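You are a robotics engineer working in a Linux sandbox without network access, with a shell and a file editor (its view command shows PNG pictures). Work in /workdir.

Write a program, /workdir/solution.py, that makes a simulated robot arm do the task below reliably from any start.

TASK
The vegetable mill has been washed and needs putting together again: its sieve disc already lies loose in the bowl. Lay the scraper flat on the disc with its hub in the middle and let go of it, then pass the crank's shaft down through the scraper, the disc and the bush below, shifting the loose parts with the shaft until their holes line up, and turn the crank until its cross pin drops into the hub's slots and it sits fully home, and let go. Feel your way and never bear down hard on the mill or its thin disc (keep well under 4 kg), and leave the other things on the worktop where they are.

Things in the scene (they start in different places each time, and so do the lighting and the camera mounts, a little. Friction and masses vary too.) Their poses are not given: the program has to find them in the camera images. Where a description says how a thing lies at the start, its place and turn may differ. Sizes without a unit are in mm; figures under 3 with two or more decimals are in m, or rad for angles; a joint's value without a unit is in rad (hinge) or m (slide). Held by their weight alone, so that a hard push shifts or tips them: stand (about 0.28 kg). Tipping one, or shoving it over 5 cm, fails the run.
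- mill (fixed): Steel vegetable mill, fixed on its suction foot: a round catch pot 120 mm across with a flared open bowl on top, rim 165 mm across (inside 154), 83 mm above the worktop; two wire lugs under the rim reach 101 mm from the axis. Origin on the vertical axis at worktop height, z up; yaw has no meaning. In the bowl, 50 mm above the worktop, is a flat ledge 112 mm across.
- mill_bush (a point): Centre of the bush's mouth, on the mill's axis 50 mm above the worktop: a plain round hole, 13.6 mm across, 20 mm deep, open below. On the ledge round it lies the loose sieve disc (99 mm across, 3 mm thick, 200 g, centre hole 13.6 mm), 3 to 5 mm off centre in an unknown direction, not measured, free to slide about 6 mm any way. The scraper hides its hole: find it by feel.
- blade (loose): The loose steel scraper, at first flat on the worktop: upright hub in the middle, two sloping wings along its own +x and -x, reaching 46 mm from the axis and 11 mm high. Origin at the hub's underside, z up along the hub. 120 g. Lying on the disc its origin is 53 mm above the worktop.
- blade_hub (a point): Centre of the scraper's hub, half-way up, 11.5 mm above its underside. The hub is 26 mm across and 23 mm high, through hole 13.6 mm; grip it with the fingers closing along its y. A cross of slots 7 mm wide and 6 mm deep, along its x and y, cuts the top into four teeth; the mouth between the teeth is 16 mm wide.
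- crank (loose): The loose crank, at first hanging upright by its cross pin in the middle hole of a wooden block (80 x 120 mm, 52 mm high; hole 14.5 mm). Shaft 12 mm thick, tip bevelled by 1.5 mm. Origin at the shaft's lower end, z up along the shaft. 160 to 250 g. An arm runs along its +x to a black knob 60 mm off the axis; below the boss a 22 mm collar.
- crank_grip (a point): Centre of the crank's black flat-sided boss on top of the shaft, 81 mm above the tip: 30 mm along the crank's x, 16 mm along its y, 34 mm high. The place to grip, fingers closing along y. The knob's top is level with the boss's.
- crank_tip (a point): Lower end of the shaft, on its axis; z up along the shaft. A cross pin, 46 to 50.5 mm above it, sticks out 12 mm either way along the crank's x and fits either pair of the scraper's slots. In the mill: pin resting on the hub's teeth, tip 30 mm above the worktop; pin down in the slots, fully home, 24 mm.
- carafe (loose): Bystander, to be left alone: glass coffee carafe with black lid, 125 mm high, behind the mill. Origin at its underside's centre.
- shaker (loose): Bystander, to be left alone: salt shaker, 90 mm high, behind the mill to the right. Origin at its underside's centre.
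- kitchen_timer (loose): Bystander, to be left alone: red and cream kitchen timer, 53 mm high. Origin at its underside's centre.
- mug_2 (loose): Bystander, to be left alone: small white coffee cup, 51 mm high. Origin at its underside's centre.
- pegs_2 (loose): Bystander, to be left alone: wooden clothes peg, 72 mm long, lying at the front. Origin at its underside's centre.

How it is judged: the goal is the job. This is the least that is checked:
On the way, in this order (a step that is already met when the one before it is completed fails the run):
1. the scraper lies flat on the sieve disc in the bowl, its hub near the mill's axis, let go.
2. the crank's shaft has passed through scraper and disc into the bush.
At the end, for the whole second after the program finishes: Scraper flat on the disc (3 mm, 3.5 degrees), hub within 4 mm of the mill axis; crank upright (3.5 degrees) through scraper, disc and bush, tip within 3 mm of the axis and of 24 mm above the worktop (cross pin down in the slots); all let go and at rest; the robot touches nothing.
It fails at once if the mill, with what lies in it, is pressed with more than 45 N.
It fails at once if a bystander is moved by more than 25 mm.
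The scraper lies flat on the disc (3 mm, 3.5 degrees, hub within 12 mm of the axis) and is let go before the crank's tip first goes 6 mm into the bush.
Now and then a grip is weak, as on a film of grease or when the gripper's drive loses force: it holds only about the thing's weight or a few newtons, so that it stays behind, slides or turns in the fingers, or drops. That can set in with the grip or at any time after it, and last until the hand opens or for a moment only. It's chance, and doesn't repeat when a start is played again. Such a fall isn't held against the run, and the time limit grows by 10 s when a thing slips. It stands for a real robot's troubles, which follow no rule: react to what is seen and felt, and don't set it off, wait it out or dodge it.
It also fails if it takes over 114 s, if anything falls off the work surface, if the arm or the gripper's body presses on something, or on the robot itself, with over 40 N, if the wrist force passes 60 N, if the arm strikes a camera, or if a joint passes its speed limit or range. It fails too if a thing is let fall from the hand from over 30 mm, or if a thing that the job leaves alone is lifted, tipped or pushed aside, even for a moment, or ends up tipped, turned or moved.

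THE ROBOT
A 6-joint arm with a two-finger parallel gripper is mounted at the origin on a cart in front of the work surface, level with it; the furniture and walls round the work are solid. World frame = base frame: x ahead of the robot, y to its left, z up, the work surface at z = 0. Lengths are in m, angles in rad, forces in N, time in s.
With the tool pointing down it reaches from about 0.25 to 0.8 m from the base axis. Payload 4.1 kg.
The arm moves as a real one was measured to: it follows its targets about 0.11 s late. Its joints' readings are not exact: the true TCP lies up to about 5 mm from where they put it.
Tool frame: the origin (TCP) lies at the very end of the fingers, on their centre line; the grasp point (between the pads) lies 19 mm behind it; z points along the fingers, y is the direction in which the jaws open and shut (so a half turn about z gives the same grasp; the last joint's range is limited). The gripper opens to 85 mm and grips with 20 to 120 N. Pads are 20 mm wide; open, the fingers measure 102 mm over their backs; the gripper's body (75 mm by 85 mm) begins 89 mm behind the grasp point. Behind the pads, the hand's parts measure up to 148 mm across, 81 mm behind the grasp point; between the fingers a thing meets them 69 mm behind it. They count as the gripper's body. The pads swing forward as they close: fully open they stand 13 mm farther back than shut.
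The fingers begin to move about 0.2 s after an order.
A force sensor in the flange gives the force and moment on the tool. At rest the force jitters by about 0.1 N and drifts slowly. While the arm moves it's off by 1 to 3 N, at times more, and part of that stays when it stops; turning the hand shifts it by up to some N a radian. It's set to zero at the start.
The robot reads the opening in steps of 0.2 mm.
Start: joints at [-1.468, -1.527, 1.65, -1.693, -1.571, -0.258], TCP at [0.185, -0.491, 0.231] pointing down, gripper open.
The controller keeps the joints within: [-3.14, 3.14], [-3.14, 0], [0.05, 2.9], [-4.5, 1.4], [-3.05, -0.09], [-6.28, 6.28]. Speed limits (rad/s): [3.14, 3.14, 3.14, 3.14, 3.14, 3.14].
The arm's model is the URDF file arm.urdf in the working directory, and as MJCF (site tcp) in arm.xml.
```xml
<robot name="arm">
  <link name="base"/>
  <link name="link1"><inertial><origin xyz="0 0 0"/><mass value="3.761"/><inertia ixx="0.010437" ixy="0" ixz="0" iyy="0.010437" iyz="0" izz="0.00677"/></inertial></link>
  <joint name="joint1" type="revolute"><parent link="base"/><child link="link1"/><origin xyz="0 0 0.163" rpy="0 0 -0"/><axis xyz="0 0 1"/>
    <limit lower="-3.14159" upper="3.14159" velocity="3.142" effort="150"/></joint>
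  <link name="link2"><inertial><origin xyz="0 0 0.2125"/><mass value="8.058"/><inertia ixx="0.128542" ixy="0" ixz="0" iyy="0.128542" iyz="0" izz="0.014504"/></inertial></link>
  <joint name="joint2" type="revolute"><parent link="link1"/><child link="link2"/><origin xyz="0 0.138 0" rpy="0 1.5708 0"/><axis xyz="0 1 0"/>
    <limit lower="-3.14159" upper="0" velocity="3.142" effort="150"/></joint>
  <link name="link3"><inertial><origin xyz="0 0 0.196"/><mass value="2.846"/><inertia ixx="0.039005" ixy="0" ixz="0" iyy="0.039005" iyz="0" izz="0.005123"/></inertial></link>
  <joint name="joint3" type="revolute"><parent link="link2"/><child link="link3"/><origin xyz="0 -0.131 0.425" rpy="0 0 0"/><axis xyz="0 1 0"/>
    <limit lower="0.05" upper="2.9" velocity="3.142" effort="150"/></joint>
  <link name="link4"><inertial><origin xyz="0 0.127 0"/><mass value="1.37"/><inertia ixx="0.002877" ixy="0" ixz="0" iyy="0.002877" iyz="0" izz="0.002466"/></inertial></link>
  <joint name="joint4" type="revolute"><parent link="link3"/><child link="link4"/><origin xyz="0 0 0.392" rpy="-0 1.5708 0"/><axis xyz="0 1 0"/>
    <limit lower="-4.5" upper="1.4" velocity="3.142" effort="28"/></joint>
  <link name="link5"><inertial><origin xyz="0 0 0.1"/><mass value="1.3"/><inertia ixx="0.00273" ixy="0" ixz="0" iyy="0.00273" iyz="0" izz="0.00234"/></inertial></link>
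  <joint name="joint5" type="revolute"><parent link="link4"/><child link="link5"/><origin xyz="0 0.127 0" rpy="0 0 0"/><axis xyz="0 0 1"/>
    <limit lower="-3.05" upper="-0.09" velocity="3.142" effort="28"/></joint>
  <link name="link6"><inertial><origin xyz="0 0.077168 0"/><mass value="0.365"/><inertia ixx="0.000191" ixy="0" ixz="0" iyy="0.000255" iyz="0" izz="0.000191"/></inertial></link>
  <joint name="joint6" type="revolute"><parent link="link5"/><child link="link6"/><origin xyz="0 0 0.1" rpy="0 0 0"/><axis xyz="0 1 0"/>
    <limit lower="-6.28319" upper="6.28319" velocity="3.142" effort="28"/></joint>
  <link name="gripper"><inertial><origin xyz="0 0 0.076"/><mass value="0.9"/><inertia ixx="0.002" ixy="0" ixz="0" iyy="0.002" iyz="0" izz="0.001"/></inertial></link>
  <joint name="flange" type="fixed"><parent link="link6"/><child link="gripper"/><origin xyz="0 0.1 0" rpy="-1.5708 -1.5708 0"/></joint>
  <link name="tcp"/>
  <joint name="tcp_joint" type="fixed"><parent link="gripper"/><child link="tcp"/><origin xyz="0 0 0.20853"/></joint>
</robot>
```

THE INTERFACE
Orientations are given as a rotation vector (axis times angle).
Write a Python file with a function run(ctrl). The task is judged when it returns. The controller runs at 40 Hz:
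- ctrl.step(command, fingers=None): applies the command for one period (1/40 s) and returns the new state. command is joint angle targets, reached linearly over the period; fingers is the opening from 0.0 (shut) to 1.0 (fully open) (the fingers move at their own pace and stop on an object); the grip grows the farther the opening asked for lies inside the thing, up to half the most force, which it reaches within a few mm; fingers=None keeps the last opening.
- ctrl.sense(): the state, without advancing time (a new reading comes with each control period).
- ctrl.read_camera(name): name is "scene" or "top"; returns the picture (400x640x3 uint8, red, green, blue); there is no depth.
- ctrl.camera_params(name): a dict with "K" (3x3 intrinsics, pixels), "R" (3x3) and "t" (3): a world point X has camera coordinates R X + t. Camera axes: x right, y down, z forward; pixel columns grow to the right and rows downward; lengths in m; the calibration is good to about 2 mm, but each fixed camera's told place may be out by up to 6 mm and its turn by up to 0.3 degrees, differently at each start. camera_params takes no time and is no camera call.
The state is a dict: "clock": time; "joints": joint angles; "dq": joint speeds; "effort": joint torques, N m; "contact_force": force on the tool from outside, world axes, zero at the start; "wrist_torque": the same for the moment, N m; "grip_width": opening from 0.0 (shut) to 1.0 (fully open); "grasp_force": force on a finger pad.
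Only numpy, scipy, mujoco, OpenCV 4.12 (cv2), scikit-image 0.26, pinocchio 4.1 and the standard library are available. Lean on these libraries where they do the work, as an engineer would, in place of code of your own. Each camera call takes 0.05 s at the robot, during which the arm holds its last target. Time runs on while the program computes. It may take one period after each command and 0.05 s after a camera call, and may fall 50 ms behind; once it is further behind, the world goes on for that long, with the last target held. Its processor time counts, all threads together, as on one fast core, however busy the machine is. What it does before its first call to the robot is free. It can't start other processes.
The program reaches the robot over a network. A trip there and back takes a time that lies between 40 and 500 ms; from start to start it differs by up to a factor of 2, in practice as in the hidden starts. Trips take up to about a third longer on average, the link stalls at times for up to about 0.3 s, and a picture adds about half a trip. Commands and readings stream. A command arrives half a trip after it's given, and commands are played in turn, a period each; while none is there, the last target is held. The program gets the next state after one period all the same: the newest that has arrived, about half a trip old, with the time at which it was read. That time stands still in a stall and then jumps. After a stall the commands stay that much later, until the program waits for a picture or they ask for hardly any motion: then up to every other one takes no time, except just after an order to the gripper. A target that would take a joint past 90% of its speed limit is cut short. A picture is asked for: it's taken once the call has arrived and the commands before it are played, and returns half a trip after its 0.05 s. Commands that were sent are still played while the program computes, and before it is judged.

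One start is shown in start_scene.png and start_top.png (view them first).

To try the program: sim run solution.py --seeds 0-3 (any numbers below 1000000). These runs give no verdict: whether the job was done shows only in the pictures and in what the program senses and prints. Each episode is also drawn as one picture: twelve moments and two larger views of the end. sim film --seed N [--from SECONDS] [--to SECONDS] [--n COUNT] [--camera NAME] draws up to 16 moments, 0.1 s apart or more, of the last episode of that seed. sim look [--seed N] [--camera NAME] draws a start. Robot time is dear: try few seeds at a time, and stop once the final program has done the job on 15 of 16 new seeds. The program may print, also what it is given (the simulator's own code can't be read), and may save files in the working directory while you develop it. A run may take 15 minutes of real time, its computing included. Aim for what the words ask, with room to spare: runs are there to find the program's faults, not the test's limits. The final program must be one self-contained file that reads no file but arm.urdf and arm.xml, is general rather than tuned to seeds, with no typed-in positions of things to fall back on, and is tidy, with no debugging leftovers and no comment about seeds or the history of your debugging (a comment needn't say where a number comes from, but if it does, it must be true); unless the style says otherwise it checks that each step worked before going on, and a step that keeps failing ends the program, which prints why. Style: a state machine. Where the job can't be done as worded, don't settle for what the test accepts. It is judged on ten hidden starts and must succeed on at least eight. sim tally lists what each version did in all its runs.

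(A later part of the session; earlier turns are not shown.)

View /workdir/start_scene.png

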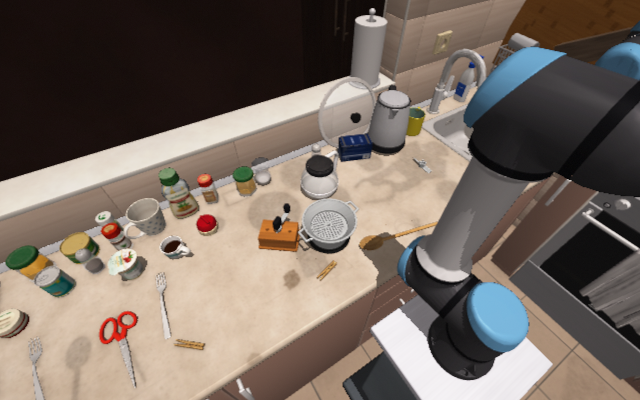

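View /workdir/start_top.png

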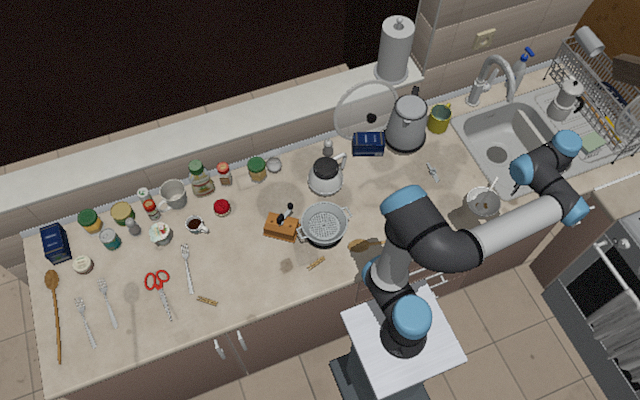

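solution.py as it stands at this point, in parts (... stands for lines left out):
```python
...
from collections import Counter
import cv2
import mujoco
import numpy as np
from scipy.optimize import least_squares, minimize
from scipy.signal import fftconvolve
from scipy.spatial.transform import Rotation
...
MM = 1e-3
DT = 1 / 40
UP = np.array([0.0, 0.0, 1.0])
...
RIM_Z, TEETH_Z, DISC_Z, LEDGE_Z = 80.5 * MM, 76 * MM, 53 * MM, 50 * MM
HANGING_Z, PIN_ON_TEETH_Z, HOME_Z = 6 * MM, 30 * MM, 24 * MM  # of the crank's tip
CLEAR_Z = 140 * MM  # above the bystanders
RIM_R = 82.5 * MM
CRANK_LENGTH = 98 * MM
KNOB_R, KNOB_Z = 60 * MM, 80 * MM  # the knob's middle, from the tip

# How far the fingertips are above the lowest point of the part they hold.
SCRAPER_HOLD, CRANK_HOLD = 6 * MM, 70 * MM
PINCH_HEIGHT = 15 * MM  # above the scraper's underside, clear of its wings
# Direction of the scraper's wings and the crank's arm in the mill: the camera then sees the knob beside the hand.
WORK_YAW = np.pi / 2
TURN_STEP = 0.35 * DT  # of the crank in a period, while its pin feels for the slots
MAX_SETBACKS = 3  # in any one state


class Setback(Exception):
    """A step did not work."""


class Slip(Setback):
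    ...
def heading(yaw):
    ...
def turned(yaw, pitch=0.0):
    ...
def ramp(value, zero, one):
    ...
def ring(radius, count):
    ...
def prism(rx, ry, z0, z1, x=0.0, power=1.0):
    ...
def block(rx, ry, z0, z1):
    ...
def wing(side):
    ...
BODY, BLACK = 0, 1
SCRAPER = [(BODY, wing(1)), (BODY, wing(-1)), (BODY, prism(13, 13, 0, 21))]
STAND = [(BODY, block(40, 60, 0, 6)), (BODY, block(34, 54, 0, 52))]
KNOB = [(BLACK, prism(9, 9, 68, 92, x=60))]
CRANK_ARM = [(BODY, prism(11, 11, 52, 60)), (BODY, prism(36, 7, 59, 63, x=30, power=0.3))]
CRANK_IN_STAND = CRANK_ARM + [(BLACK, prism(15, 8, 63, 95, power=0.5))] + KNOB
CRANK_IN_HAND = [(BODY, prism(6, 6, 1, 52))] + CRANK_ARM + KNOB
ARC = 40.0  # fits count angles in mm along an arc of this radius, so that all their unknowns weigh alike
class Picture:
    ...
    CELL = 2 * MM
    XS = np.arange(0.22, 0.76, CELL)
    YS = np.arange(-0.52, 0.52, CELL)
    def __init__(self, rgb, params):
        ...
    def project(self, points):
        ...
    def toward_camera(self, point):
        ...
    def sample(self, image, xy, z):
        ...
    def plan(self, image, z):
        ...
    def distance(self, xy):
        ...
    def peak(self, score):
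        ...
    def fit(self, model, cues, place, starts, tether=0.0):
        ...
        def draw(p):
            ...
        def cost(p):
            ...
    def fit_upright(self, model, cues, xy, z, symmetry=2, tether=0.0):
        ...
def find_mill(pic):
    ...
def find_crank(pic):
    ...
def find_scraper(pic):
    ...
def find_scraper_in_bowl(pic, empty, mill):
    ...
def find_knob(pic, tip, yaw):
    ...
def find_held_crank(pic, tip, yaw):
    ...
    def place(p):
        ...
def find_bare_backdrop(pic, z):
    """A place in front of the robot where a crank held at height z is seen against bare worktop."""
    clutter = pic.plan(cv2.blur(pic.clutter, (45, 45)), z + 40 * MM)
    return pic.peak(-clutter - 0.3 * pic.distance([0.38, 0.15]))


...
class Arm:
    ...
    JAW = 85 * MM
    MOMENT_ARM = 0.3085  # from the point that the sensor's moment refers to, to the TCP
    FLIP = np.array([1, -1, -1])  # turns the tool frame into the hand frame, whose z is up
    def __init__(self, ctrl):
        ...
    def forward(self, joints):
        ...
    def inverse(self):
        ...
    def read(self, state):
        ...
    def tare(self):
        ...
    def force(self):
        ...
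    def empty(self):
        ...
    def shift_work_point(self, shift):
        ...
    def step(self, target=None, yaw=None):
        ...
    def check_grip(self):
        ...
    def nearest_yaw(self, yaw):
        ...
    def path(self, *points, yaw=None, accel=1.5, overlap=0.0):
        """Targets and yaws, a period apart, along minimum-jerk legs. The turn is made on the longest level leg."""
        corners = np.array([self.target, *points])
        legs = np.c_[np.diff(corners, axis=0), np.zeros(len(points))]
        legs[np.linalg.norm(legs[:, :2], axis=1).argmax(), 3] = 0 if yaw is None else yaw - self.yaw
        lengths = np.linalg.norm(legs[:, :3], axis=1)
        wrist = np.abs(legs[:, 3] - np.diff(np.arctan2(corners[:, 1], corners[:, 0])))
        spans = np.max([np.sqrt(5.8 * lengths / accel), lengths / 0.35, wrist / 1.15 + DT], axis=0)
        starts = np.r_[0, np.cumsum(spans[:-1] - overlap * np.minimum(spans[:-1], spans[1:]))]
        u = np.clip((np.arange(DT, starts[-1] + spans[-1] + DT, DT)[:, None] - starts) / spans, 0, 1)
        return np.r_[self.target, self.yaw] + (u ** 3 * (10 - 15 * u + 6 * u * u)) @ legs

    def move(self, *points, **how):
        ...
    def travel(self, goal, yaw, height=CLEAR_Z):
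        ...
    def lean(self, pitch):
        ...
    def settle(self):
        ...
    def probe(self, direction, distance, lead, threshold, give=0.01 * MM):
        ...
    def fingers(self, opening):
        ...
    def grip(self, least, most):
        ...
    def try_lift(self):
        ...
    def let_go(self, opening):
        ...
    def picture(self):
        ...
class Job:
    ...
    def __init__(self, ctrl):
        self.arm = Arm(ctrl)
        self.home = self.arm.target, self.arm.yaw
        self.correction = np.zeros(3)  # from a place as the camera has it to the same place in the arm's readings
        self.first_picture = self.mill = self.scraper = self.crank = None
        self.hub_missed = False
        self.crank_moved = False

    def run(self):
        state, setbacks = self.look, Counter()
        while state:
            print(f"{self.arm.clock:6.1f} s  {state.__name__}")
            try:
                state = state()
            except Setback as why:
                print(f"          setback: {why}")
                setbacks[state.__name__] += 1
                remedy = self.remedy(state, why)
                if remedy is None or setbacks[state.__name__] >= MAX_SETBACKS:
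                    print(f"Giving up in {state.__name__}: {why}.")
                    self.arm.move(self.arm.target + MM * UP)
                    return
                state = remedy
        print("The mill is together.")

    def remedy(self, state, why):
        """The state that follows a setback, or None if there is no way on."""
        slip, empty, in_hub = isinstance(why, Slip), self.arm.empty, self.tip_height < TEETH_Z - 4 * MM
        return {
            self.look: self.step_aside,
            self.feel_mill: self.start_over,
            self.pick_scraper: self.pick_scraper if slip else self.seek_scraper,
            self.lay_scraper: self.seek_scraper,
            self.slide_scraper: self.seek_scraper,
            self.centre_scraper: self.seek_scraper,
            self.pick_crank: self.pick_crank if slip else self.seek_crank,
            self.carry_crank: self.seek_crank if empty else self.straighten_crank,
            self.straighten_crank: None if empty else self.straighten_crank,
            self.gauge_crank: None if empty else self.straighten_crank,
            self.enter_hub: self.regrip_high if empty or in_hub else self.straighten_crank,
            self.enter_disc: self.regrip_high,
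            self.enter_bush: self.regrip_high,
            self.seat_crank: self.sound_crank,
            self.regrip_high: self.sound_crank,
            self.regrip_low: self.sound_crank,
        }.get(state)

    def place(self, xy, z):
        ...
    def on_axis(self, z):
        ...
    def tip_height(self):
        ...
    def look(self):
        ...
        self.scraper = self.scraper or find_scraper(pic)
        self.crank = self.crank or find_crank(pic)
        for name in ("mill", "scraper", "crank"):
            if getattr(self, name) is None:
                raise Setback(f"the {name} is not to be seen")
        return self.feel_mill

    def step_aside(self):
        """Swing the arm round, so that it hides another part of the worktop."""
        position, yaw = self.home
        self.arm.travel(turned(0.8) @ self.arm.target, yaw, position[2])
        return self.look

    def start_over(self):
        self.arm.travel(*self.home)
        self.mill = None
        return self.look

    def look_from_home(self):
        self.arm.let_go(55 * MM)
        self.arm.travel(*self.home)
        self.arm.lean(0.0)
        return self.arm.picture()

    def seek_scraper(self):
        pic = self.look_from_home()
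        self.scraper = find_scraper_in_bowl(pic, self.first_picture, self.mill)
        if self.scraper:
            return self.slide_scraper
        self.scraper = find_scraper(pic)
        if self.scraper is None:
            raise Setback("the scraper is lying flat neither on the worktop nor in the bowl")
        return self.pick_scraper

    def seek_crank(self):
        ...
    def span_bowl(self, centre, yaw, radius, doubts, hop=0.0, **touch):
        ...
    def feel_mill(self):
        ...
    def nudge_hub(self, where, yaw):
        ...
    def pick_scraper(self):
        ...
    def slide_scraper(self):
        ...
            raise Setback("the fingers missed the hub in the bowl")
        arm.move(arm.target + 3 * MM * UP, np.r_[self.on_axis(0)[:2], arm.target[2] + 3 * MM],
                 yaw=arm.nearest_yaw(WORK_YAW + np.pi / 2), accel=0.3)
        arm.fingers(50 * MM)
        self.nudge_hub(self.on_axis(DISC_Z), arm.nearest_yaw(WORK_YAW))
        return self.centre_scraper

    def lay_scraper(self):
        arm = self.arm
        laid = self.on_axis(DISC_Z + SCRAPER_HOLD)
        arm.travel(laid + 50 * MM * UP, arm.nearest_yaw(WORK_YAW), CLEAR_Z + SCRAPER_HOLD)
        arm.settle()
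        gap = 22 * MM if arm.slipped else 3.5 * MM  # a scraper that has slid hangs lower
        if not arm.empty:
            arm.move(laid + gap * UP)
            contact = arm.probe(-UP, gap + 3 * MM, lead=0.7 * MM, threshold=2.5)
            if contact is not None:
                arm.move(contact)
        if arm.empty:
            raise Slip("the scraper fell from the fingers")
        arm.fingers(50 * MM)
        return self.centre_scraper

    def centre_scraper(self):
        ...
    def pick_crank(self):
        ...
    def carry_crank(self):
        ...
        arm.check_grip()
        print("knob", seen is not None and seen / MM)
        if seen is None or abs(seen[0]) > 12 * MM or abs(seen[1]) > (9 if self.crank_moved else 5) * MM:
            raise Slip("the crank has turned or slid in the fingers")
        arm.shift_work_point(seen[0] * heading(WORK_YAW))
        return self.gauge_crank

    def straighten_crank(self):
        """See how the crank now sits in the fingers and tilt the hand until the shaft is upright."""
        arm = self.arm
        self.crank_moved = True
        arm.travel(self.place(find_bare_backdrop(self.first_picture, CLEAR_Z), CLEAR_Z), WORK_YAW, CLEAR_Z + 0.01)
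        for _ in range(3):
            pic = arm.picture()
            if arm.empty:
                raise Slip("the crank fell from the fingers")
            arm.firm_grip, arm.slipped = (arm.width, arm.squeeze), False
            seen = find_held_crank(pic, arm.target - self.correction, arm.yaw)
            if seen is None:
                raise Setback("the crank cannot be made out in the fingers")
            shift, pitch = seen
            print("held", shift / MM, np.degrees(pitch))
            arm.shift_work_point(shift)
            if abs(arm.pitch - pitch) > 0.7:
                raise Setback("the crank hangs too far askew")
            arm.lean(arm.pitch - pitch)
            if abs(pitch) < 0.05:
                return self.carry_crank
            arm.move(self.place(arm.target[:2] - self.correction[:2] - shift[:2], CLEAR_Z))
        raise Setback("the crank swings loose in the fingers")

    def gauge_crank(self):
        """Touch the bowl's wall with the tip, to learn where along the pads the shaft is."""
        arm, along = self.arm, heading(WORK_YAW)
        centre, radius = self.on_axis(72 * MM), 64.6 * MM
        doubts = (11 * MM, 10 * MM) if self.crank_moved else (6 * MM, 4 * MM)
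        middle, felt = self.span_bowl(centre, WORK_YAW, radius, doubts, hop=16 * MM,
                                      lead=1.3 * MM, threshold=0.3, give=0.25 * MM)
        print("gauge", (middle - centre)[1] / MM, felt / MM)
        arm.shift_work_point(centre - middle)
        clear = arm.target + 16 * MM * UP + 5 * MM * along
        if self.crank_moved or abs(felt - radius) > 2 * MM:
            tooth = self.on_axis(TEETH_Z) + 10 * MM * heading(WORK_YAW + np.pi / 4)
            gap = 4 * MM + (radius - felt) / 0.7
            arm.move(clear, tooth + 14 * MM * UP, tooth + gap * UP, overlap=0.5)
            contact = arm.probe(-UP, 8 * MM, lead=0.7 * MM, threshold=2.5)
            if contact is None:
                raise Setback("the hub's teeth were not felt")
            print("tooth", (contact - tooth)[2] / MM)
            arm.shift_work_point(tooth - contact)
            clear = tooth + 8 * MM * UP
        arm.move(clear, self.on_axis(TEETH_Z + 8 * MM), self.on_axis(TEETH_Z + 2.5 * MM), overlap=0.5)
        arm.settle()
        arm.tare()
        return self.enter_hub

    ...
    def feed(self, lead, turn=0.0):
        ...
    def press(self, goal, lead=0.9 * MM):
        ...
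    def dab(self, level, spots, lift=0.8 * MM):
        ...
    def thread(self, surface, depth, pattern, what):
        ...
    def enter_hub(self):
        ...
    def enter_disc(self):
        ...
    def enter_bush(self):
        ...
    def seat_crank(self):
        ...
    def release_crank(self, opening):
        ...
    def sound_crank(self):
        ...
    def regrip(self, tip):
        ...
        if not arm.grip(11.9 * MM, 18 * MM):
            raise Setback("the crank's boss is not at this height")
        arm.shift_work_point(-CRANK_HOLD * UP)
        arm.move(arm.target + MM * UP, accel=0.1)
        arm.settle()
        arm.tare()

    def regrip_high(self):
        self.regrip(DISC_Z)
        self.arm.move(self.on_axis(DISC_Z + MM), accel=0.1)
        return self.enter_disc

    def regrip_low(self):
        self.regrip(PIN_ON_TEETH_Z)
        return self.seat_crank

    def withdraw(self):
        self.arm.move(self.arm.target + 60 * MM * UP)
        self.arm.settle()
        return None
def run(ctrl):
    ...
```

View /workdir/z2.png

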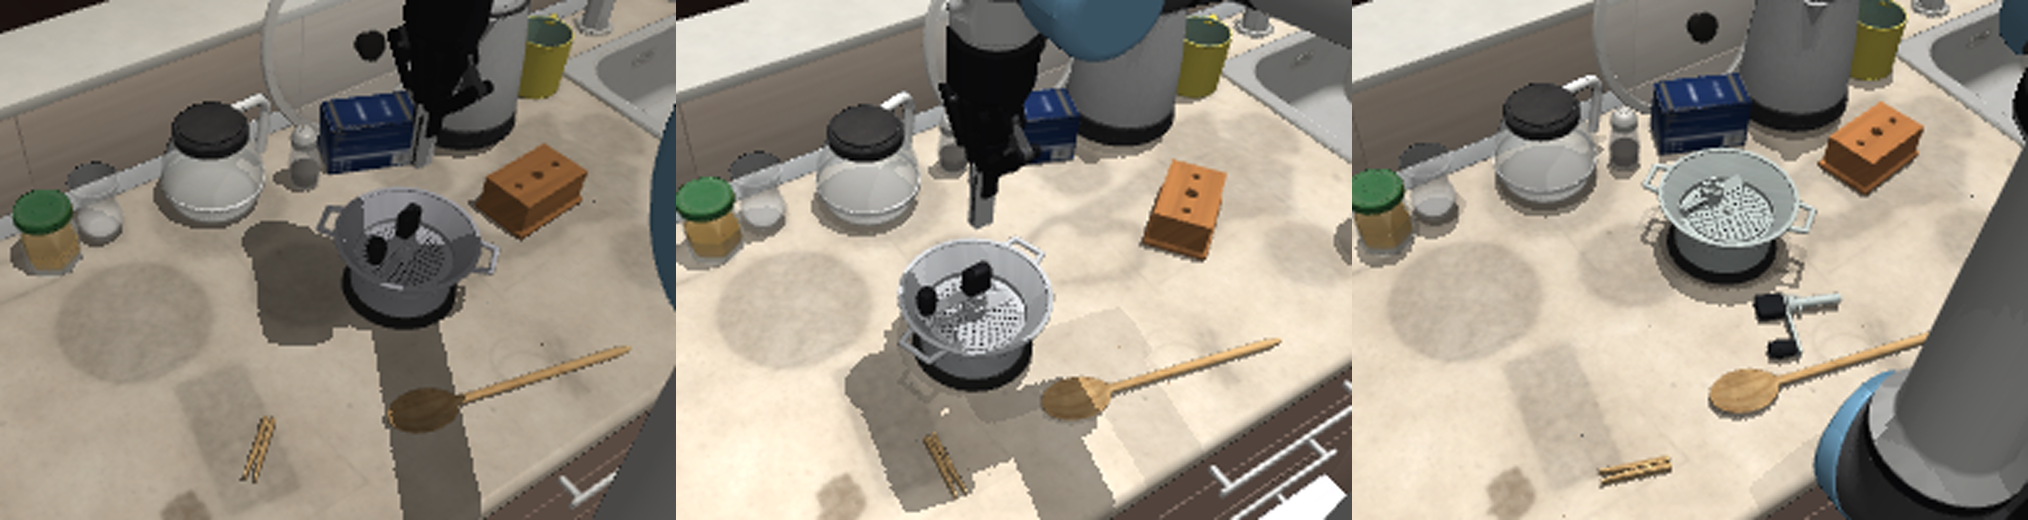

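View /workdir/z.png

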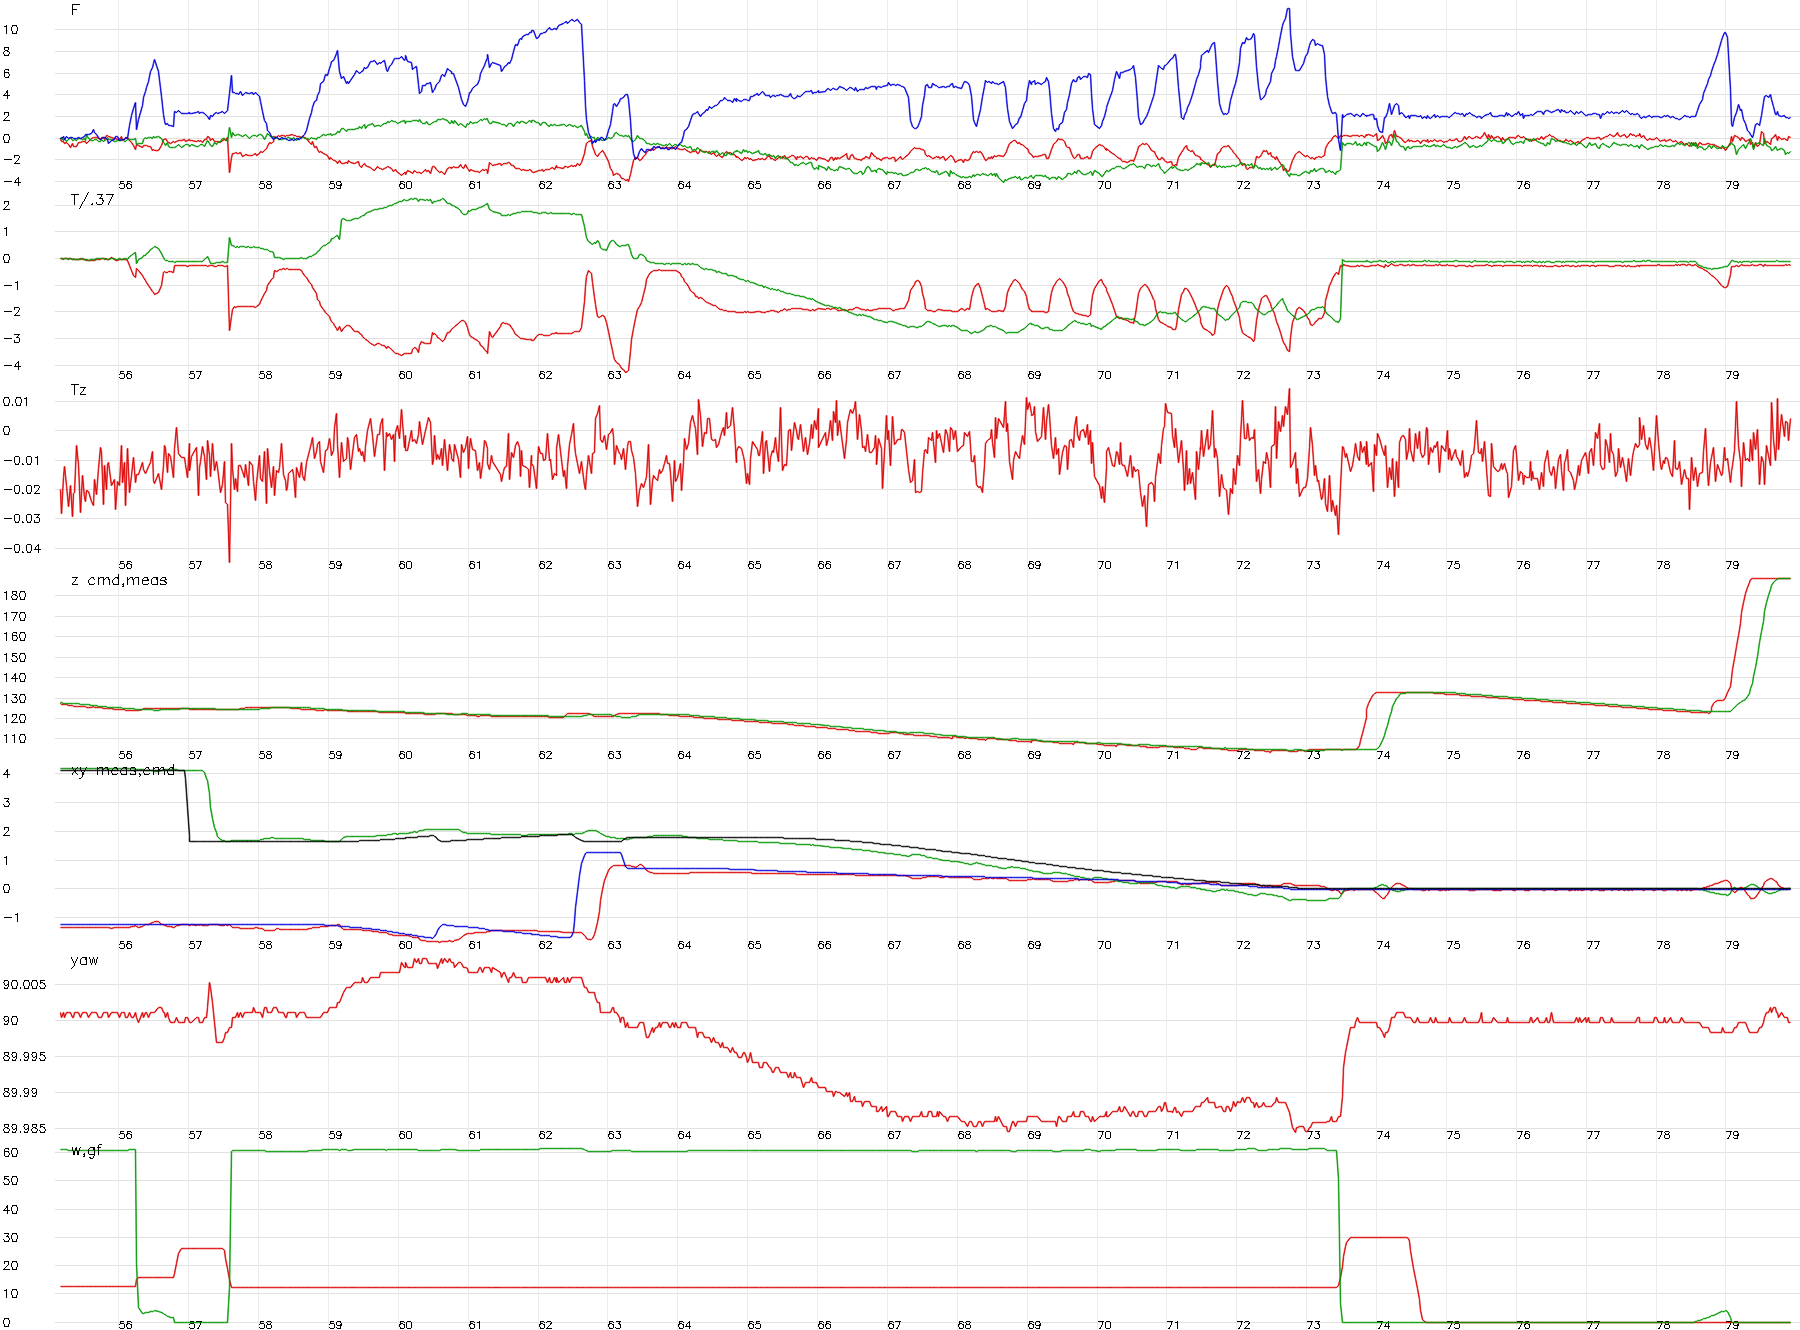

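```bash
cd /workdir; t(){ (cat solution.py fault.py; echo "$2"; cat tail.py) > dev.py; sim run dev.py --seeds $1; }
t 17 "inject('lay_scraper',0.25,30,10);twist_scraper(0.7)"
t 18 "inject('carry_crank',1.0,15.7,9999)"
```

```text
seed 17: ran (88.88 s, 0.38 s of it while the program computed)
  peaks (forces smoothed over 0.04 s; joint_speed as a share of its limit): {'wrist_N': 18.14, 'joint_speed': 0.8}
  printed:
    data/r_284630.pkl
       0.0 s  look
       0.4 s  feel_mill
      16.1 s  pick_scraper
      19.6 s  lay_scraper
       INJECT lay_scraper 0.25 30 10
              setback: the scraper fell from the fingers
      21.9 s  seek_scraper
      25.2 s  pick_scraper
              setback: the grip has given way
      29.9 s  pick_scraper
      32.2 s  lay_scraper
      37.7 s  centre_scraper
      42.5 s  pick_crank
      45.8 s  carry_crank
    knob [-1.787  0.16 ]
      48.9 s  gauge_crank
    gauge -0.015136799329101835 65.67836842066374
      56.0 s  enter_hub
      62.3 s  enter_disc
       stopped 52.66233540095153 [-1.807  0.794  9.766]
       sank [ 1.051 -3.727]
      71.2 s  enter_bush
      73.4 s  seat_crank
       stopped 29.78017056948637 [-1.019 -0.064  8.731]
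       stopped 23.827246018933227 [-1.434 -0.118  9.572]
      81.1 s  sound_crank
              the crank's tip is 23.9 mm above the worktop
      86.4 s  withdraw
    The mill is together.
seed 17 drawn, picture: /workdir/pics/film_39_17.png
1 run
seed 18: ran (95.27 s, 0.13 s of it while the program computed)
  peaks (forces smoothed over 0.04 s; joint_speed as a share of its limit): {'wrist_N': 19.69, 'joint_speed': 0.69}
  printed:
    data/r_278094.pkl
       0.0 s  look
       0.5 s  feel_mill
      20.8 s  pick_scraper
      24.6 s  lay_scraper
      31.3 s  centre_scraper
      34.4 s  pick_crank
      38.0 s  carry_crank
       INJECT carry_crank 1.0 15.7 9999
              setback: the grip has given way
      41.5 s  straighten_crank
    held [0.    1.055 1.358] -0.23726282208138894
      43.8 s  carry_crank
    knob [ 1.903 -1.223]
      46.0 s  gauge_crank
    gauge 1.2586056639132952 62.38626490324676
    tooth 1.9240838678624
      59.9 s  enter_hub
      67.8 s  enter_disc
       stopped 52.43169418052344 [-1.54   0.017  9.376]
       sank [-4.023  0.029]
      75.4 s  enter_bush
      78.0 s  seat_crank
       stopped 23.550581333297696 [-2.237 -0.041  9.595]
      86.2 s  sound_crank
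              the crank's tip is 23.9 mm above the worktop
      92.6 s  withdraw
    The mill is together.
seed 18 drawn, picture: /workdir/pics/film_40_18.png
1 run
```

```bash
cd /workdir; python - <<'E'
import re
s=open('solution.py').read()
def rep(a,b):
    global s
    assert s.count(a)==1,(a,s.count(a))
    s=s.replace(a,b)
def between(a,b,new):
    global s
    i=s.index(a);j=s.index(b,i);s=s[:i]+new+s[j:]
s=re.sub(r'\n +print\("(knob|held|gauge|tooth|   stopped|   sank)".*','',s)
rep("MAX_SETBACKS = 3  # in any one state","VIEWING_PLACE = np.array([0.38, 0.15])  # the hand is in full view here, and the arm hides little of the worktop\nMAX_TRIES = 4  # of any one state")
rep("pic.distance([0.38, 0.15])","pic.distance(VIEWING_PLACE)")
rep('"""A place in front of the robot where a crank','"""A place near the viewing place where a crank')
between("        wrist = np.abs(","        starts = np.r_[0","""        base = np.diff(np.arctan2(corners[:, 1], corners[:, 0]))
        spans = np.max([np.sqrt(5.8 * lengths / accel), lengths / 0.35,
                        np.abs(base) / 0.75, np.abs(legs[:, 3] - base) / 1.15 + DT], axis=0)
""")
between("    def run(self):","    def remedy",'''    def run(self):
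        state, tries = self.look, Counter()
        while state:
            tries[state] += 1
            if tries[state] > MAX_TRIES:
                return self.give_up(f"{state.__name__} was tried {MAX_TRIES} times without getting the job done")
            print(f"{self.arm.clock:6.1f} s  {state.__name__}")
            try:
                state = state()
            except Setback as why:
                print(f"          setback: {why}")
                state = self.remedy(state, why)
                if state is None:
                    return self.give_up(why)
        print("The mill is together.")

    def give_up(self, why):
        print(f"Giving up: {why}.")
        self.arm.move(self.arm.target + MM * UP)

''')
between("    def step_aside","    def start_over",'''    def step_aside(self):
        """Move the arm so that it hides another part of the worktop."""
        position, yaw = self.home
        self.arm.travel(np.r_[VIEWING_PLACE, position[2]], yaw)
        return self.look

''')
rep("""        self.scraper = find_scraper(pic)
        if self.scraper is None:
""","""        self.scraper = find_scraper(pic)
        if self.scraper is None:
            self.step_aside()
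            self.scraper = find_scraper(self.arm.picture())
        if self.scraper is None:
""")
rep("""    def look_from_home(self):
""","""    def look_from_home(self):
        \"\"\"A picture with the arm, and so its shadow, as in the first.\"\"\"
""")
between("    def straighten_crank","    def gauge_crank",'''    def straighten_crank(self):
        """See how the crank now sits in the fingers and tilt the hand until the shaft is upright."""
        arm = self.arm
        self.crank_moved = True
        shown = self.place(find_bare_backdrop(self.first_picture, CLEAR_Z), CLEAR_Z)
        arm.travel(shown, WORK_YAW, CLEAR_Z + 20 * MM)
        for _ in range(3):
            seen = find_held_crank(arm.picture(), arm.target - self.correction, WORK_YAW)
            if arm.empty:
                raise Slip("the crank fell from the fingers, and I cannot stand it up again")
            if seen is None:
                raise Setback("the crank cannot be made out in the fingers")
            arm.firm_grip, arm.slipped = (arm.width, arm.squeeze), False
            shift, pitch = seen
            if abs(arm.pitch - pitch) > 0.7:
                raise Setback("the crank hangs too far askew")
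            arm.shift_work_point(shift)
            arm.lean(arm.pitch - pitch)
            if abs(pitch) < 0.05:
                return self.carry_crank
            arm.move(shown)
        raise Setback("the crank swings loose in the fingers")

''')
rep('''"""Touch the bowl's wall with the tip, to learn where along the pads the shaft is."""''','''"""Touch the bowl's wall with the tip, to learn where along the pads the shaft is.

        If the tip's height is in doubt as well, touch one of the hub's teeth."""''')
rep("""    def lay_scraper(self):
""","""    def lay_scraper(self):
        \"\"\"Lower the scraper until the disc is felt, and let go. The next state checks that it stands there.\"\"\"
""")
rep("""    def regrip_high(self):
""","""    def regrip_high(self):
        \"\"\"Regrip a crank that stands in the hub, on the disc or the ledge.\"\"\"
""")
rep("""    def regrip_low(self):
""","""    def regrip_low(self):
        \"\"\"Regrip a crank whose pin rests on the teeth.\"\"\"
""")
rep("self.hub_missed = False\n        self.crank_moved = False\n","self.hub_missed = False  # the last try at gripping the scraper\n        self.crank_moved = False  # in the fingers, since it was picked up\n")
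open('solution.py','w').write(s)
E
awk 'length>120' solution.py; sed -n '/^class Job/,$p' solution.py; sim run solution.py --seeds 100-103
```

```text
class Job:
    """The state machine. Each state is a method that returns the next state or raises a Setback."""

    def __init__(self, ctrl):
        self.arm = Arm(ctrl)
        self.home = self.arm.target, self.arm.yaw
        self.correction = np.zeros(3)  # from a place as the camera has it to the same place in the arm's readings
        self.first_picture = self.mill = self.scraper = self.crank = None
        self.hub_missed = False  # the last try at gripping the scraper
        self.crank_moved = False  # in the fingers, since it was picked up

    def run(self):
        state, tries = self.look, Counter()
        while state:
            tries[state] += 1
            if tries[state] > MAX_TRIES:
                return self.give_up(f"{state.__name__} was tried {MAX_TRIES} times without getting the job done")
            print(f"{self.arm.clock:6.1f} s  {state.__name__}")
            try:
                state = state()
            except Setback as why:
                print(f"          setback: {why}")
                state = self.remedy(state, why)
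                if state is None:
                    return self.give_up(why)
        print("The mill is together.")

    def give_up(self, why):
        print(f"Giving up: {why}.")
        self.arm.move(self.arm.target + MM * UP)

    def remedy(self, state, why):
        """The state that follows a setback, or None if there is no way on."""
        slip, empty, in_hub = isinstance(why, Slip), self.arm.empty, self.tip_height < TEETH_Z - 4 * MM
        return {
            self.look: self.step_aside,
            self.feel_mill: self.start_over,
            self.pick_scraper: self.pick_scraper if slip else self.seek_scraper,
            self.lay_scraper: self.seek_scraper,
            self.slide_scraper: self.seek_scraper,
            self.centre_scraper: self.seek_scraper,
            self.pick_crank: self.pick_crank if slip else self.seek_crank,
            self.carry_crank: self.seek_crank if empty else self.straighten_crank,
            self.straighten_crank: None if empty else self.straighten_crank,
            self.gauge_crank: None if empty else self.straighten_crank,
            self.enter_hub: self.regrip_high if empty or in_hub else self.straighten_crank,
            self.enter_disc: self.regrip_high,
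            self.enter_bush: self.regrip_high,
            self.seat_crank: self.sound_crank,
            self.regrip_high: self.sound_crank,
            self.regrip_low: self.sound_crank,
        }.get(state)

    def place(self, xy, z):
        return np.r_[xy, z] + self.correction

    def on_axis(self, z):
        return self.place(self.mill, z)

    @property
    def tip_height(self):
        return self.arm.at[2] - self.correction[2]

    # -------- finding things

    def look(self):
        pic = self.arm.picture()
        self.first_picture = self.first_picture or pic
        if self.mill is None:
            self.mill = find_mill(pic)
        self.scraper = self.scraper or find_scraper(pic)
        self.crank = self.crank or find_crank(pic)
        for name in ("mill", "scraper", "crank"):
            if getattr(self, name) is None:
                raise Setback(f"the {name} is not to be seen")
        return self.feel_mill

    def step_aside(self):
        """Move the arm so that it hides another part of the worktop."""
        position, yaw = self.home
        self.arm.travel(np.r_[VIEWING_PLACE, position[2]], yaw)
        return self.look

    def start_over(self):
        self.arm.travel(*self.home)
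        self.mill = None
        return self.look

    def look_from_home(self):
        """A picture with the arm, and so its shadow, as in the first."""
        self.arm.let_go(55 * MM)
        self.arm.travel(*self.home)
        self.arm.lean(0.0)
        return self.arm.picture()

    def seek_scraper(self):
        pic = self.look_from_home()
        self.scraper = find_scraper_in_bowl(pic, self.first_picture, self.mill)
        if self.scraper:
            return self.slide_scraper
        self.scraper = find_scraper(pic)
        if self.scraper is None:
            self.step_aside()
            self.scraper = find_scraper(self.arm.picture())
        if self.scraper is None:
            raise Setback("the scraper is lying flat neither on the worktop nor in the bowl")
        return self.pick_scraper

    def seek_crank(self):
        self.crank = find_crank(self.look_from_home())
        if self.crank is None:
            raise Setback("the crank is not in its stand, and I cannot stand up one that has fallen")
        return self.pick_crank

    def span_bowl(self, centre, yaw, radius, doubts, hop=0.0, **touch):
        """Touch the bowl's wall on both sides along the yaw; return the true middle and half the free width."""
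        arm, along, reached = self.arm, heading(yaw), []
        for side, doubt in zip((1, -1), doubts):
            start = centre + side * along * (radius - doubt)
            inward = (centre - arm.target) * [0.08, 0.08, 0]
            arm.move(arm.target + inward + hop * UP, start + hop * UP, start, yaw=yaw, overlap=0.6)
            wall = arm.probe(side * along, 2 * doubt + 2 * MM, **touch)
            arm.check_grip()
            if wall is None:
                raise Setback("the bowl's wall was not felt where it should be")
            reached.append(side * (wall - centre) @ along)
            radius = 2 * radius - reached[0]
        return centre + along * (reached[0] - reached[1]) / 2, np.mean(reached)

    def feel_mill(self):
        """Touch the bowl's wall four times and the disc once with the shut fingers."""
        arm, touch = self.arm, dict(lead=2.2 * MM, threshold=0.6, give=0.1 * MM)
        centre, radius, doubt = np.r_[self.mill, DISC_Z + 13 * MM], 53 * MM, 16 * MM
        arm.opening = 0.0
        arm.travel(centre + (radius - doubt) * heading(-np.pi / 2), -np.pi / 2, 0.17)
        centre, radius = self.span_bowl(centre, -np.pi / 2, radius, (doubt, 7 * MM), **touch)
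        centre, radius = self.span_bowl(centre, 0.0, radius, (doubt - 2 * MM, 3 * MM), **touch)
        # The wall flares, so the free width tells roughly how high above the disc the fingers are.
        above_disc = 11.4 * MM + (radius - 53 * MM) / 0.7
        beside_hole = centre + 20 * MM * heading(np.pi)
        arm.move(beside_hole, beside_hole - (above_disc - 2.5 * MM) * UP)
        disc = arm.probe(-UP, 6 * MM, lead=0.7 * MM, threshold=3.0)
        arm.move(arm.target + 20 * MM * UP)
        if disc is None:
            raise Setback("the disc was not felt")
        self.correction = np.r_[centre[:2] - self.mill, disc[2] - DISC_Z]
        return self.pick_scraper

    # -------- the scraper

    def nudge_hub(self, where, yaw):
        """Pinch the hub above the wings, which slides it midway between the fingers; tell whether it was felt."""
        arm = self.arm
        arm.move(where + PINCH_HEIGHT * UP)
        arm.move(arm.target, yaw=yaw)
        felt = arm.fingers(22 * MM) < 26 * MM and arm.squeeze > 1
        arm.fingers(50 * MM)
        return felt

    def pick_scraper(self):
        arm = self.arm
        xy, yaw = self.scraper
        arm.opening = 55 * MM
        if arm.firm_grip:
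            arm.fingers(55 * MM)
        if self.hub_missed:
            arm.travel(self.place(xy, PINCH_HEIGHT), arm.nearest_yaw(yaw + np.pi / 2))
            self.nudge_hub(self.place(xy, 0.0), arm.yaw)
            arm.move(arm.target, yaw=arm.nearest_yaw(yaw))
        arm.travel(self.place(xy, SCRAPER_HOLD), arm.nearest_yaw(yaw))
        self.hub_missed = not arm.grip(18 * MM, 28 * MM)
        if self.hub_missed:
            raise Setback("the fingers missed the scraper's hub")
        arm.try_lift()
        return self.lay_scraper

    def slide_scraper(self):
        """Bring a scraper that fell into the bowl to the axis. Its hub is taken along the wings, clear of the wall."""
        arm = self.arm
        xy, yaw = self.scraper
        arm.opening = 46 * MM
        arm.travel(self.place(xy, DISC_Z + PINCH_HEIGHT + 16 * MM), arm.nearest_yaw(yaw + np.pi / 2))
        stop = arm.probe(-UP, 17 * MM, lead=1.1 * MM, threshold=2.5)
        if stop is not None:
            arm.move(stop + MM * UP)
        if not arm.grip(14 * MM, 28 * MM):
            raise Setback("the fingers missed the hub in the bowl")
        arm.move(arm.target + 3 * MM * UP, np.r_[self.on_axis(0)[:2], arm.target[2] + 3 * MM],
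                 yaw=arm.nearest_yaw(WORK_YAW + np.pi / 2), accel=0.3)
        arm.fingers(50 * MM)
        self.nudge_hub(self.on_axis(DISC_Z), arm.nearest_yaw(WORK_YAW))
        return self.centre_scraper

    def lay_scraper(self):
        """Lower the scraper until the disc is felt, and let go. The next state checks that it stands there."""
        arm = self.arm
        laid = self.on_axis(DISC_Z + SCRAPER_HOLD)
        arm.travel(laid + 50 * MM * UP, arm.nearest_yaw(WORK_YAW), CLEAR_Z + SCRAPER_HOLD)
        arm.settle()
        gap = 22 * MM if arm.slipped else 3.5 * MM  # a scraper that has slid hangs lower
        if not arm.empty:
            arm.move(laid + gap * UP)
            contact = arm.probe(-UP, gap + 3 * MM, lead=0.7 * MM, threshold=2.5)
            if contact is not None:
                arm.move(contact)
        if arm.empty:
            raise Slip("the scraper fell from the fingers")
        arm.fingers(50 * MM)
        return self.centre_scraper

    def centre_scraper(self):
        """The grip centred the hub across the wings only; centre it along them, and feel that it stands there."""
        if not self.nudge_hub(self.on_axis(DISC_Z), WORK_YAW - np.pi / 2):
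            raise Setback("the hub is not standing in the middle of the bowl")
        return self.pick_crank

    # -------- bringing the crank

    def pick_crank(self):
        arm = self.arm
        xy, yaw = self.crank
        arm.opening = 50 * MM
        if arm.firm_grip:
            arm.fingers(50 * MM)
        arm.travel(self.place(xy, HANGING_Z + CRANK_HOLD), yaw)
        if not arm.grip(10 * MM, 18 * MM):
            raise Setback("the fingers missed the crank's boss")
        arm.try_lift()
        arm.shift_work_point(-CRANK_HOLD * UP)
        self.crank_moved = False
        return self.carry_crank

    def carry_crank(self):
        """Bring the crank to where the camera has the bowl behind its knob, and see that it still hangs straight."""
        arm = self.arm
        knob = self.on_axis(TEETH_Z + 24 * MM + KNOB_Z)
        knob += self.first_picture.toward_camera(knob) * (knob[2] - RIM_Z) * [1, 1, 0] * 0.8
        arm.travel(knob - KNOB_Z * UP - KNOB_R * heading(WORK_YAW), WORK_YAW)
        seen = find_knob(arm.picture(), arm.target - self.correction, WORK_YAW)
        arm.check_grip()
        if seen is None or abs(seen[0]) > 12 * MM or abs(seen[1]) > (9 if self.crank_moved else 5) * MM:
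            raise Slip("the crank has turned or slid in the fingers")
        arm.shift_work_point(seen[0] * heading(WORK_YAW))
        return self.gauge_crank

    def straighten_crank(self):
        """See how the crank now sits in the fingers and tilt the hand until the shaft is upright."""
        arm = self.arm
        self.crank_moved = True
        shown = self.place(find_bare_backdrop(self.first_picture, CLEAR_Z), CLEAR_Z)
        arm.travel(shown, WORK_YAW, CLEAR_Z + 20 * MM)
        for _ in range(3):
            seen = find_held_crank(arm.picture(), arm.target - self.correction, WORK_YAW)
            if arm.empty:
                raise Slip("the crank fell from the fingers, and I cannot stand it up again")
            if seen is None:
                raise Setback("the crank cannot be made out in the fingers")
            arm.firm_grip, arm.slipped = (arm.width, arm.squeeze), False
            shift, pitch = seen
            if abs(arm.pitch - pitch) > 0.7:
                raise Setback("the crank hangs too far askew")
            arm.shift_work_point(shift)
            arm.lean(arm.pitch - pitch)
            if abs(pitch) < 0.05:
                return self.carry_crank
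            arm.move(shown)
        raise Setback("the crank swings loose in the fingers")

    def gauge_crank(self):
        """Touch the bowl's wall with the tip, to learn where along the pads the shaft is.

        If the tip's height is in doubt as well, touch one of the hub's teeth."""
        arm, along = self.arm, heading(WORK_YAW)
        centre, radius = self.on_axis(72 * MM), 64.6 * MM
        doubts = (11 * MM, 10 * MM) if self.crank_moved else (6 * MM, 4 * MM)
        middle, felt = self.span_bowl(centre, WORK_YAW, radius, doubts, hop=16 * MM,
                                      lead=1.3 * MM, threshold=0.3, give=0.25 * MM)
        arm.shift_work_point(centre - middle)
        clear = arm.target + 16 * MM * UP + 5 * MM * along
        if self.crank_moved or abs(felt - radius) > 2 * MM:
            tooth = self.on_axis(TEETH_Z) + 10 * MM * heading(WORK_YAW + np.pi / 4)
            gap = 4 * MM + (radius - felt) / 0.7
            arm.move(clear, tooth + 14 * MM * UP, tooth + gap * UP, overlap=0.5)
            contact = arm.probe(-UP, 8 * MM, lead=0.7 * MM, threshold=2.5)
            if contact is None:
                raise Setback("the hub's teeth were not felt")
            arm.shift_work_point(tooth - contact)
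            clear = tooth + 8 * MM * UP
        arm.move(clear, self.on_axis(TEETH_Z + 8 * MM), self.on_axis(TEETH_Z + 2.5 * MM), overlap=0.5)
        arm.settle()
        arm.tare()
        return self.enter_hub

    # -------- threading the shaft

    def feed(self, lead, turn=0.0):
        """One period of feeding the tip down, pressing lightly on what it meets and giving way sideways."""
        arm = self.arm
        arm.check_grip()
        force, target = arm.force, arm.target.copy()
        if arm.fresh:
            target[:2] += 0.2 * MM * DT * np.sign(force[:2]) * np.maximum(np.abs(force[:2]) - 1.0, 0)
        lead = lead if force[2] < 5 else min(lead, 0.5 * MM)
        target[2] = max(target[2] - 4 * lead * DT, arm.at[2] - lead)
        arm.step(target, arm.yaw + turn)

    def press(self, goal, lead=0.9 * MM):
        """Feed the tip down to the goal height. Returns None, or the height at which it was stopped."""
        arm, trail, start = self.arm, [], self.arm.clock
        while self.tip_height > goal:
            self.feed(lead)
            if arm.fresh:
                trail = trail + [(arm.clock, self.tip_height)] if arm.force[2] > 4.5 else []
            if trail and arm.clock - trail[0][0] > 0.4:
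                if np.interp(arm.clock - 0.3, *np.transpose(trail)) - self.tip_height < 0.1 * MM:
                    return self.tip_height + arm.force[2] * 0.01 * MM
                if trail[0][1] - self.tip_height > 3.5 * MM and self.tip_height > LEDGE_Z - 5 * MM:
                    raise Slip("the fingers are sliding down the boss")
            if arm.clock > start + 15:
                raise Setback("the shaft is binding")
        return None

    def dab(self, level, spots, lift=0.8 * MM):
        """Dab the tip on a surface at one spot after another, and stop over the first at which it sinks in.

        The tip is lifted between dabs so that it does not drag the loose part along. Tried spots leave the list."""
        arm = self.arm
        high, low = (self.correction[2] + level + dz for dz in (lift, -0.5 * MM))
        arm.move(np.r_[arm.target[:2], high])
        while spots:
            xy = spots.pop(0)[:2]
            down = arm.path(np.r_[xy, high], np.r_[xy, low], accel=0.3)[:, :3]
            stay = [down[-1]] * (6 if spots else 24)
            for target in np.vstack([down, stay, np.linspace(down[-1], np.r_[xy, high], 5)]):
                arm.step(target)
                arm.check_grip()
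                if self.tip_height < level - 0.3 * MM and arm.force[2] < 5:
                    arm.move(np.r_[arm.target[:2], high], np.r_[arm.at[:2], high], accel=0.3)
                    arm.settle()
                    return True
        return False

    def thread(self, surface, depth, pattern, what):
        """Get the tip this deep into a hole in the surface, trying the pattern round the axis if it is stopped."""
        goal, spots = surface - depth, [self.on_axis(0) + offset for offset in pattern]
        for _ in range(6):
            level = self.press(goal)
            if level is None:
                return
            on_bevel = level < surface - 0.9 * MM
            if on_bevel and self.dab(level, [self.arm.at + offset for offset in ring(1.3 * MM, 6)]):
                continue
            if not self.dab(level, spots, lift=0.8 * MM + np.clip(surface - level, 0, 1.5 * MM)):
                break
        raise Setback(f"the tip did not find the hole in {what}")

    def enter_hub(self):
        self.thread(TEETH_Z, 7.5 * MM, ring(4 * MM, 6) + ring(7.5 * MM, 10), "the scraper")
        if self.press(DISC_Z + 2 * MM, lead=1.3 * MM) is not None:
            raise Setback("the tip was stopped above the disc")
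        return self.enter_disc

    def enter_disc(self):
        self.thread(DISC_Z, 2 * MM, ring(4 * MM, 10) + ring(6.3 * MM, 14) + ring(2 * MM, 5), "the disc")
        return self.enter_bush

    def enter_bush(self):
        """Draw the disc and the scraper onto the axis with the shaft, and go on down."""
        self.arm.move(self.on_axis(LEDGE_Z + 0.8 * MM), accel=0.1)
        self.thread(LEDGE_Z, 3.5 * MM, ring(2.5 * MM, 6) + ring(5 * MM, 10), "the bush")
        return self.seat_crank

    def seat_crank(self):
        """Feed the shaft home, turning the crank for as long as its pin rests on the teeth."""
        if self.press(PIN_ON_TEETH_Z + 1.5 * MM, lead=1.3 * MM) is not None:
            raise Setback("the shaft stuck in the bush")
        level = self.press(HOME_Z - 2 * MM)
        for turn in (0.35, -2.1):
            if level is None or level < PIN_ON_TEETH_Z - 2 * MM:
                break
            for _ in range(int(abs(turn) / TURN_STEP)):
                self.feed(0.45 * MM, np.sign(turn) * TURN_STEP)
                if self.tip_height < level - 0.8 * MM:
                    break
            level = self.press(HOME_Z - 2 * MM)
        if level is None or level > HOME_Z + 2 * MM:
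            raise Setback("the pin did not come to rest in the slots")
        return self.sound_crank

    def release_crank(self, opening):
        """Take the pressure off, open the fingers and bring the hand upright over the shaft."""
        arm = self.arm
        shaft = arm.target[:2]
        arm.move(np.r_[shaft, arm.at[2] + 0.1 * MM])
        arm.let_go(opening)
        arm.lean(0.0)
        arm.move(np.r_[shaft, arm.target[2]])

    def sound_crank(self):
        """Let go, and feel with the shut fingers how high the top of the crank stands."""
        arm = self.arm
        self.release_crank(30 * MM)
        arm.move(np.r_[arm.target[:2], self.correction[2] + PIN_ON_TEETH_Z + CRANK_LENGTH + 3 * MM])
        if arm.fingers(0.0) > 3 * MM:
            return self.regrip_high
        top = arm.probe(-UP, 13 * MM, lead=0.9 * MM, threshold=3.0)
        arm.move(arm.target + 6 * MM * UP)
        if top is None:
            raise Setback("the crank is not standing in the mill")
        tip = top[2] - self.correction[2] - CRANK_LENGTH
        print(f"          the crank's tip is {tip / MM:.1f} mm above the worktop")
        return self.withdraw if tip < HOME_Z + 2 * MM else self.regrip_low

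    def regrip(self, tip):
        """Take a fresh grip on the standing crank. The fingers open only a little, so that it cannot topple."""
        arm = self.arm
        self.release_crank(26 * MM)
        arm.move(np.r_[arm.target[:2], self.correction[2] + tip + CRANK_HOLD], accel=0.5)
        if not arm.grip(11.9 * MM, 18 * MM):
            raise Setback("the crank's boss is not at this height")
        arm.shift_work_point(-CRANK_HOLD * UP)
        arm.move(arm.target + MM * UP, accel=0.1)
        arm.settle()
        arm.tare()

    def regrip_high(self):
        """Regrip a crank that stands in the hub, on the disc or the ledge."""
        self.regrip(DISC_Z)
        self.arm.move(self.on_axis(DISC_Z + MM), accel=0.1)
        return self.enter_disc

    def regrip_low(self):
        """Regrip a crank whose pin rests on the teeth."""
        self.regrip(PIN_ON_TEETH_Z)
        return self.seat_crank

    def withdraw(self):
        self.arm.move(self.arm.target + 60 * MM * UP)
        self.arm.settle()
        return None


def run(ctrl):
    Job(ctrl).run()
seed 100: ran (85.48 s, 0.3 s of it while the program computed)
  peaks (forces smoothed over 0.04 s; joint_speed as a share of its limit): {'wrist_N': 18.25, 'joint_speed': 0.66}
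  printed:
       0.0 s  look
       0.5 s  feel_mill
      18.6 s  pick_scraper
              setback: the grip has given way
      22.3 s  pick_scraper
      25.0 s  lay_scraper
      32.2 s  centre_scraper
      35.2 s  pick_crank
      38.9 s  carry_crank
      41.8 s  gauge_crank
      51.3 s  enter_hub
      59.1 s  enter_disc
      66.4 s  enter_bush
      68.6 s  seat_crank
      76.4 s  sound_crank
              the crank's tip is 24.0 mm above the worktop
      82.8 s  withdraw
    The mill is together.
seed 101: ran (72.05 s, 0.34 s of it while the program computed)
  peaks (forces smoothed over 0.04 s; joint_speed as a share of its limit): {'wrist_N': 19.15, 'joint_speed': 0.69}
  printed:
       0.0 s  look
       0.4 s  feel_mill
      18.8 s  pick_scraper
      22.4 s  lay_scraper
      28.1 s  centre_scraper
      31.1 s  pick_crank
      34.6 s  carry_crank
      38.1 s  gauge_crank
      44.7 s  enter_hub
      51.1 s  enter_disc
      55.1 s  enter_bush
      57.3 s  seat_crank
      63.8 s  sound_crank
              the crank's tip is 23.9 mm above the worktop
      69.6 s  withdraw
    The mill is together.
seed 102: ran (79.65 s, 0.33 s of it while the program computed)
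  peaks (forces smoothed over 0.04 s; joint_speed as a share of its limit): {'wrist_N': 18.55, 'joint_speed': 0.67}
  printed:
       0.0 s  look
       0.4 s  feel_mill
      19.2 s  pick_scraper
      22.9 s  lay_scraper
      28.6 s  centre_scraper
      31.4 s  pick_crank
      35.6 s  carry_crank
      38.3 s  gauge_crank
      46.2 s  enter_hub
      52.9 s  enter_disc
      61.7 s  enter_bush
      64.0 s  seat_crank
      71.3 s  sound_crank
              the crank's tip is 23.9 mm above the worktop
      77.1 s  withdraw
    The mill is together.
seed 103: ran (68.17 s, 0.37 s of it while the program computed)
  peaks (forces smoothed over 0.04 s; joint_speed as a share of its limit): {'wrist_N': 16.31, 'joint_speed': 0.69}
  printed:
       0.0 s  look
       0.4 s  feel_mill
      17.2 s  pick_scraper
      20.6 s  lay_scraper
      25.7 s  centre_scraper
      28.4 s  pick_crank
      31.6 s  carry_crank
      34.6 s  gauge_crank
      41.0 s  enter_hub
      47.4 s  enter_disc
      52.7 s  enter_bush
      54.6 s  seat_crank
      60.3 s  sound_crank
              the crank's tip is 23.9 mm above the worktop
      65.7 s  withdraw
    The mill is together.
seed 100 drawn, picture: /workdir/pics/film_44_100.png
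seed 101 drawn, picture: /workdir/pics/film_44_101.png
seed 102 drawn, picture: /workdir/pics/film_44_102.png
seed 103 drawn, picture: /workdir/pics/film_44_103.png
4 run
```

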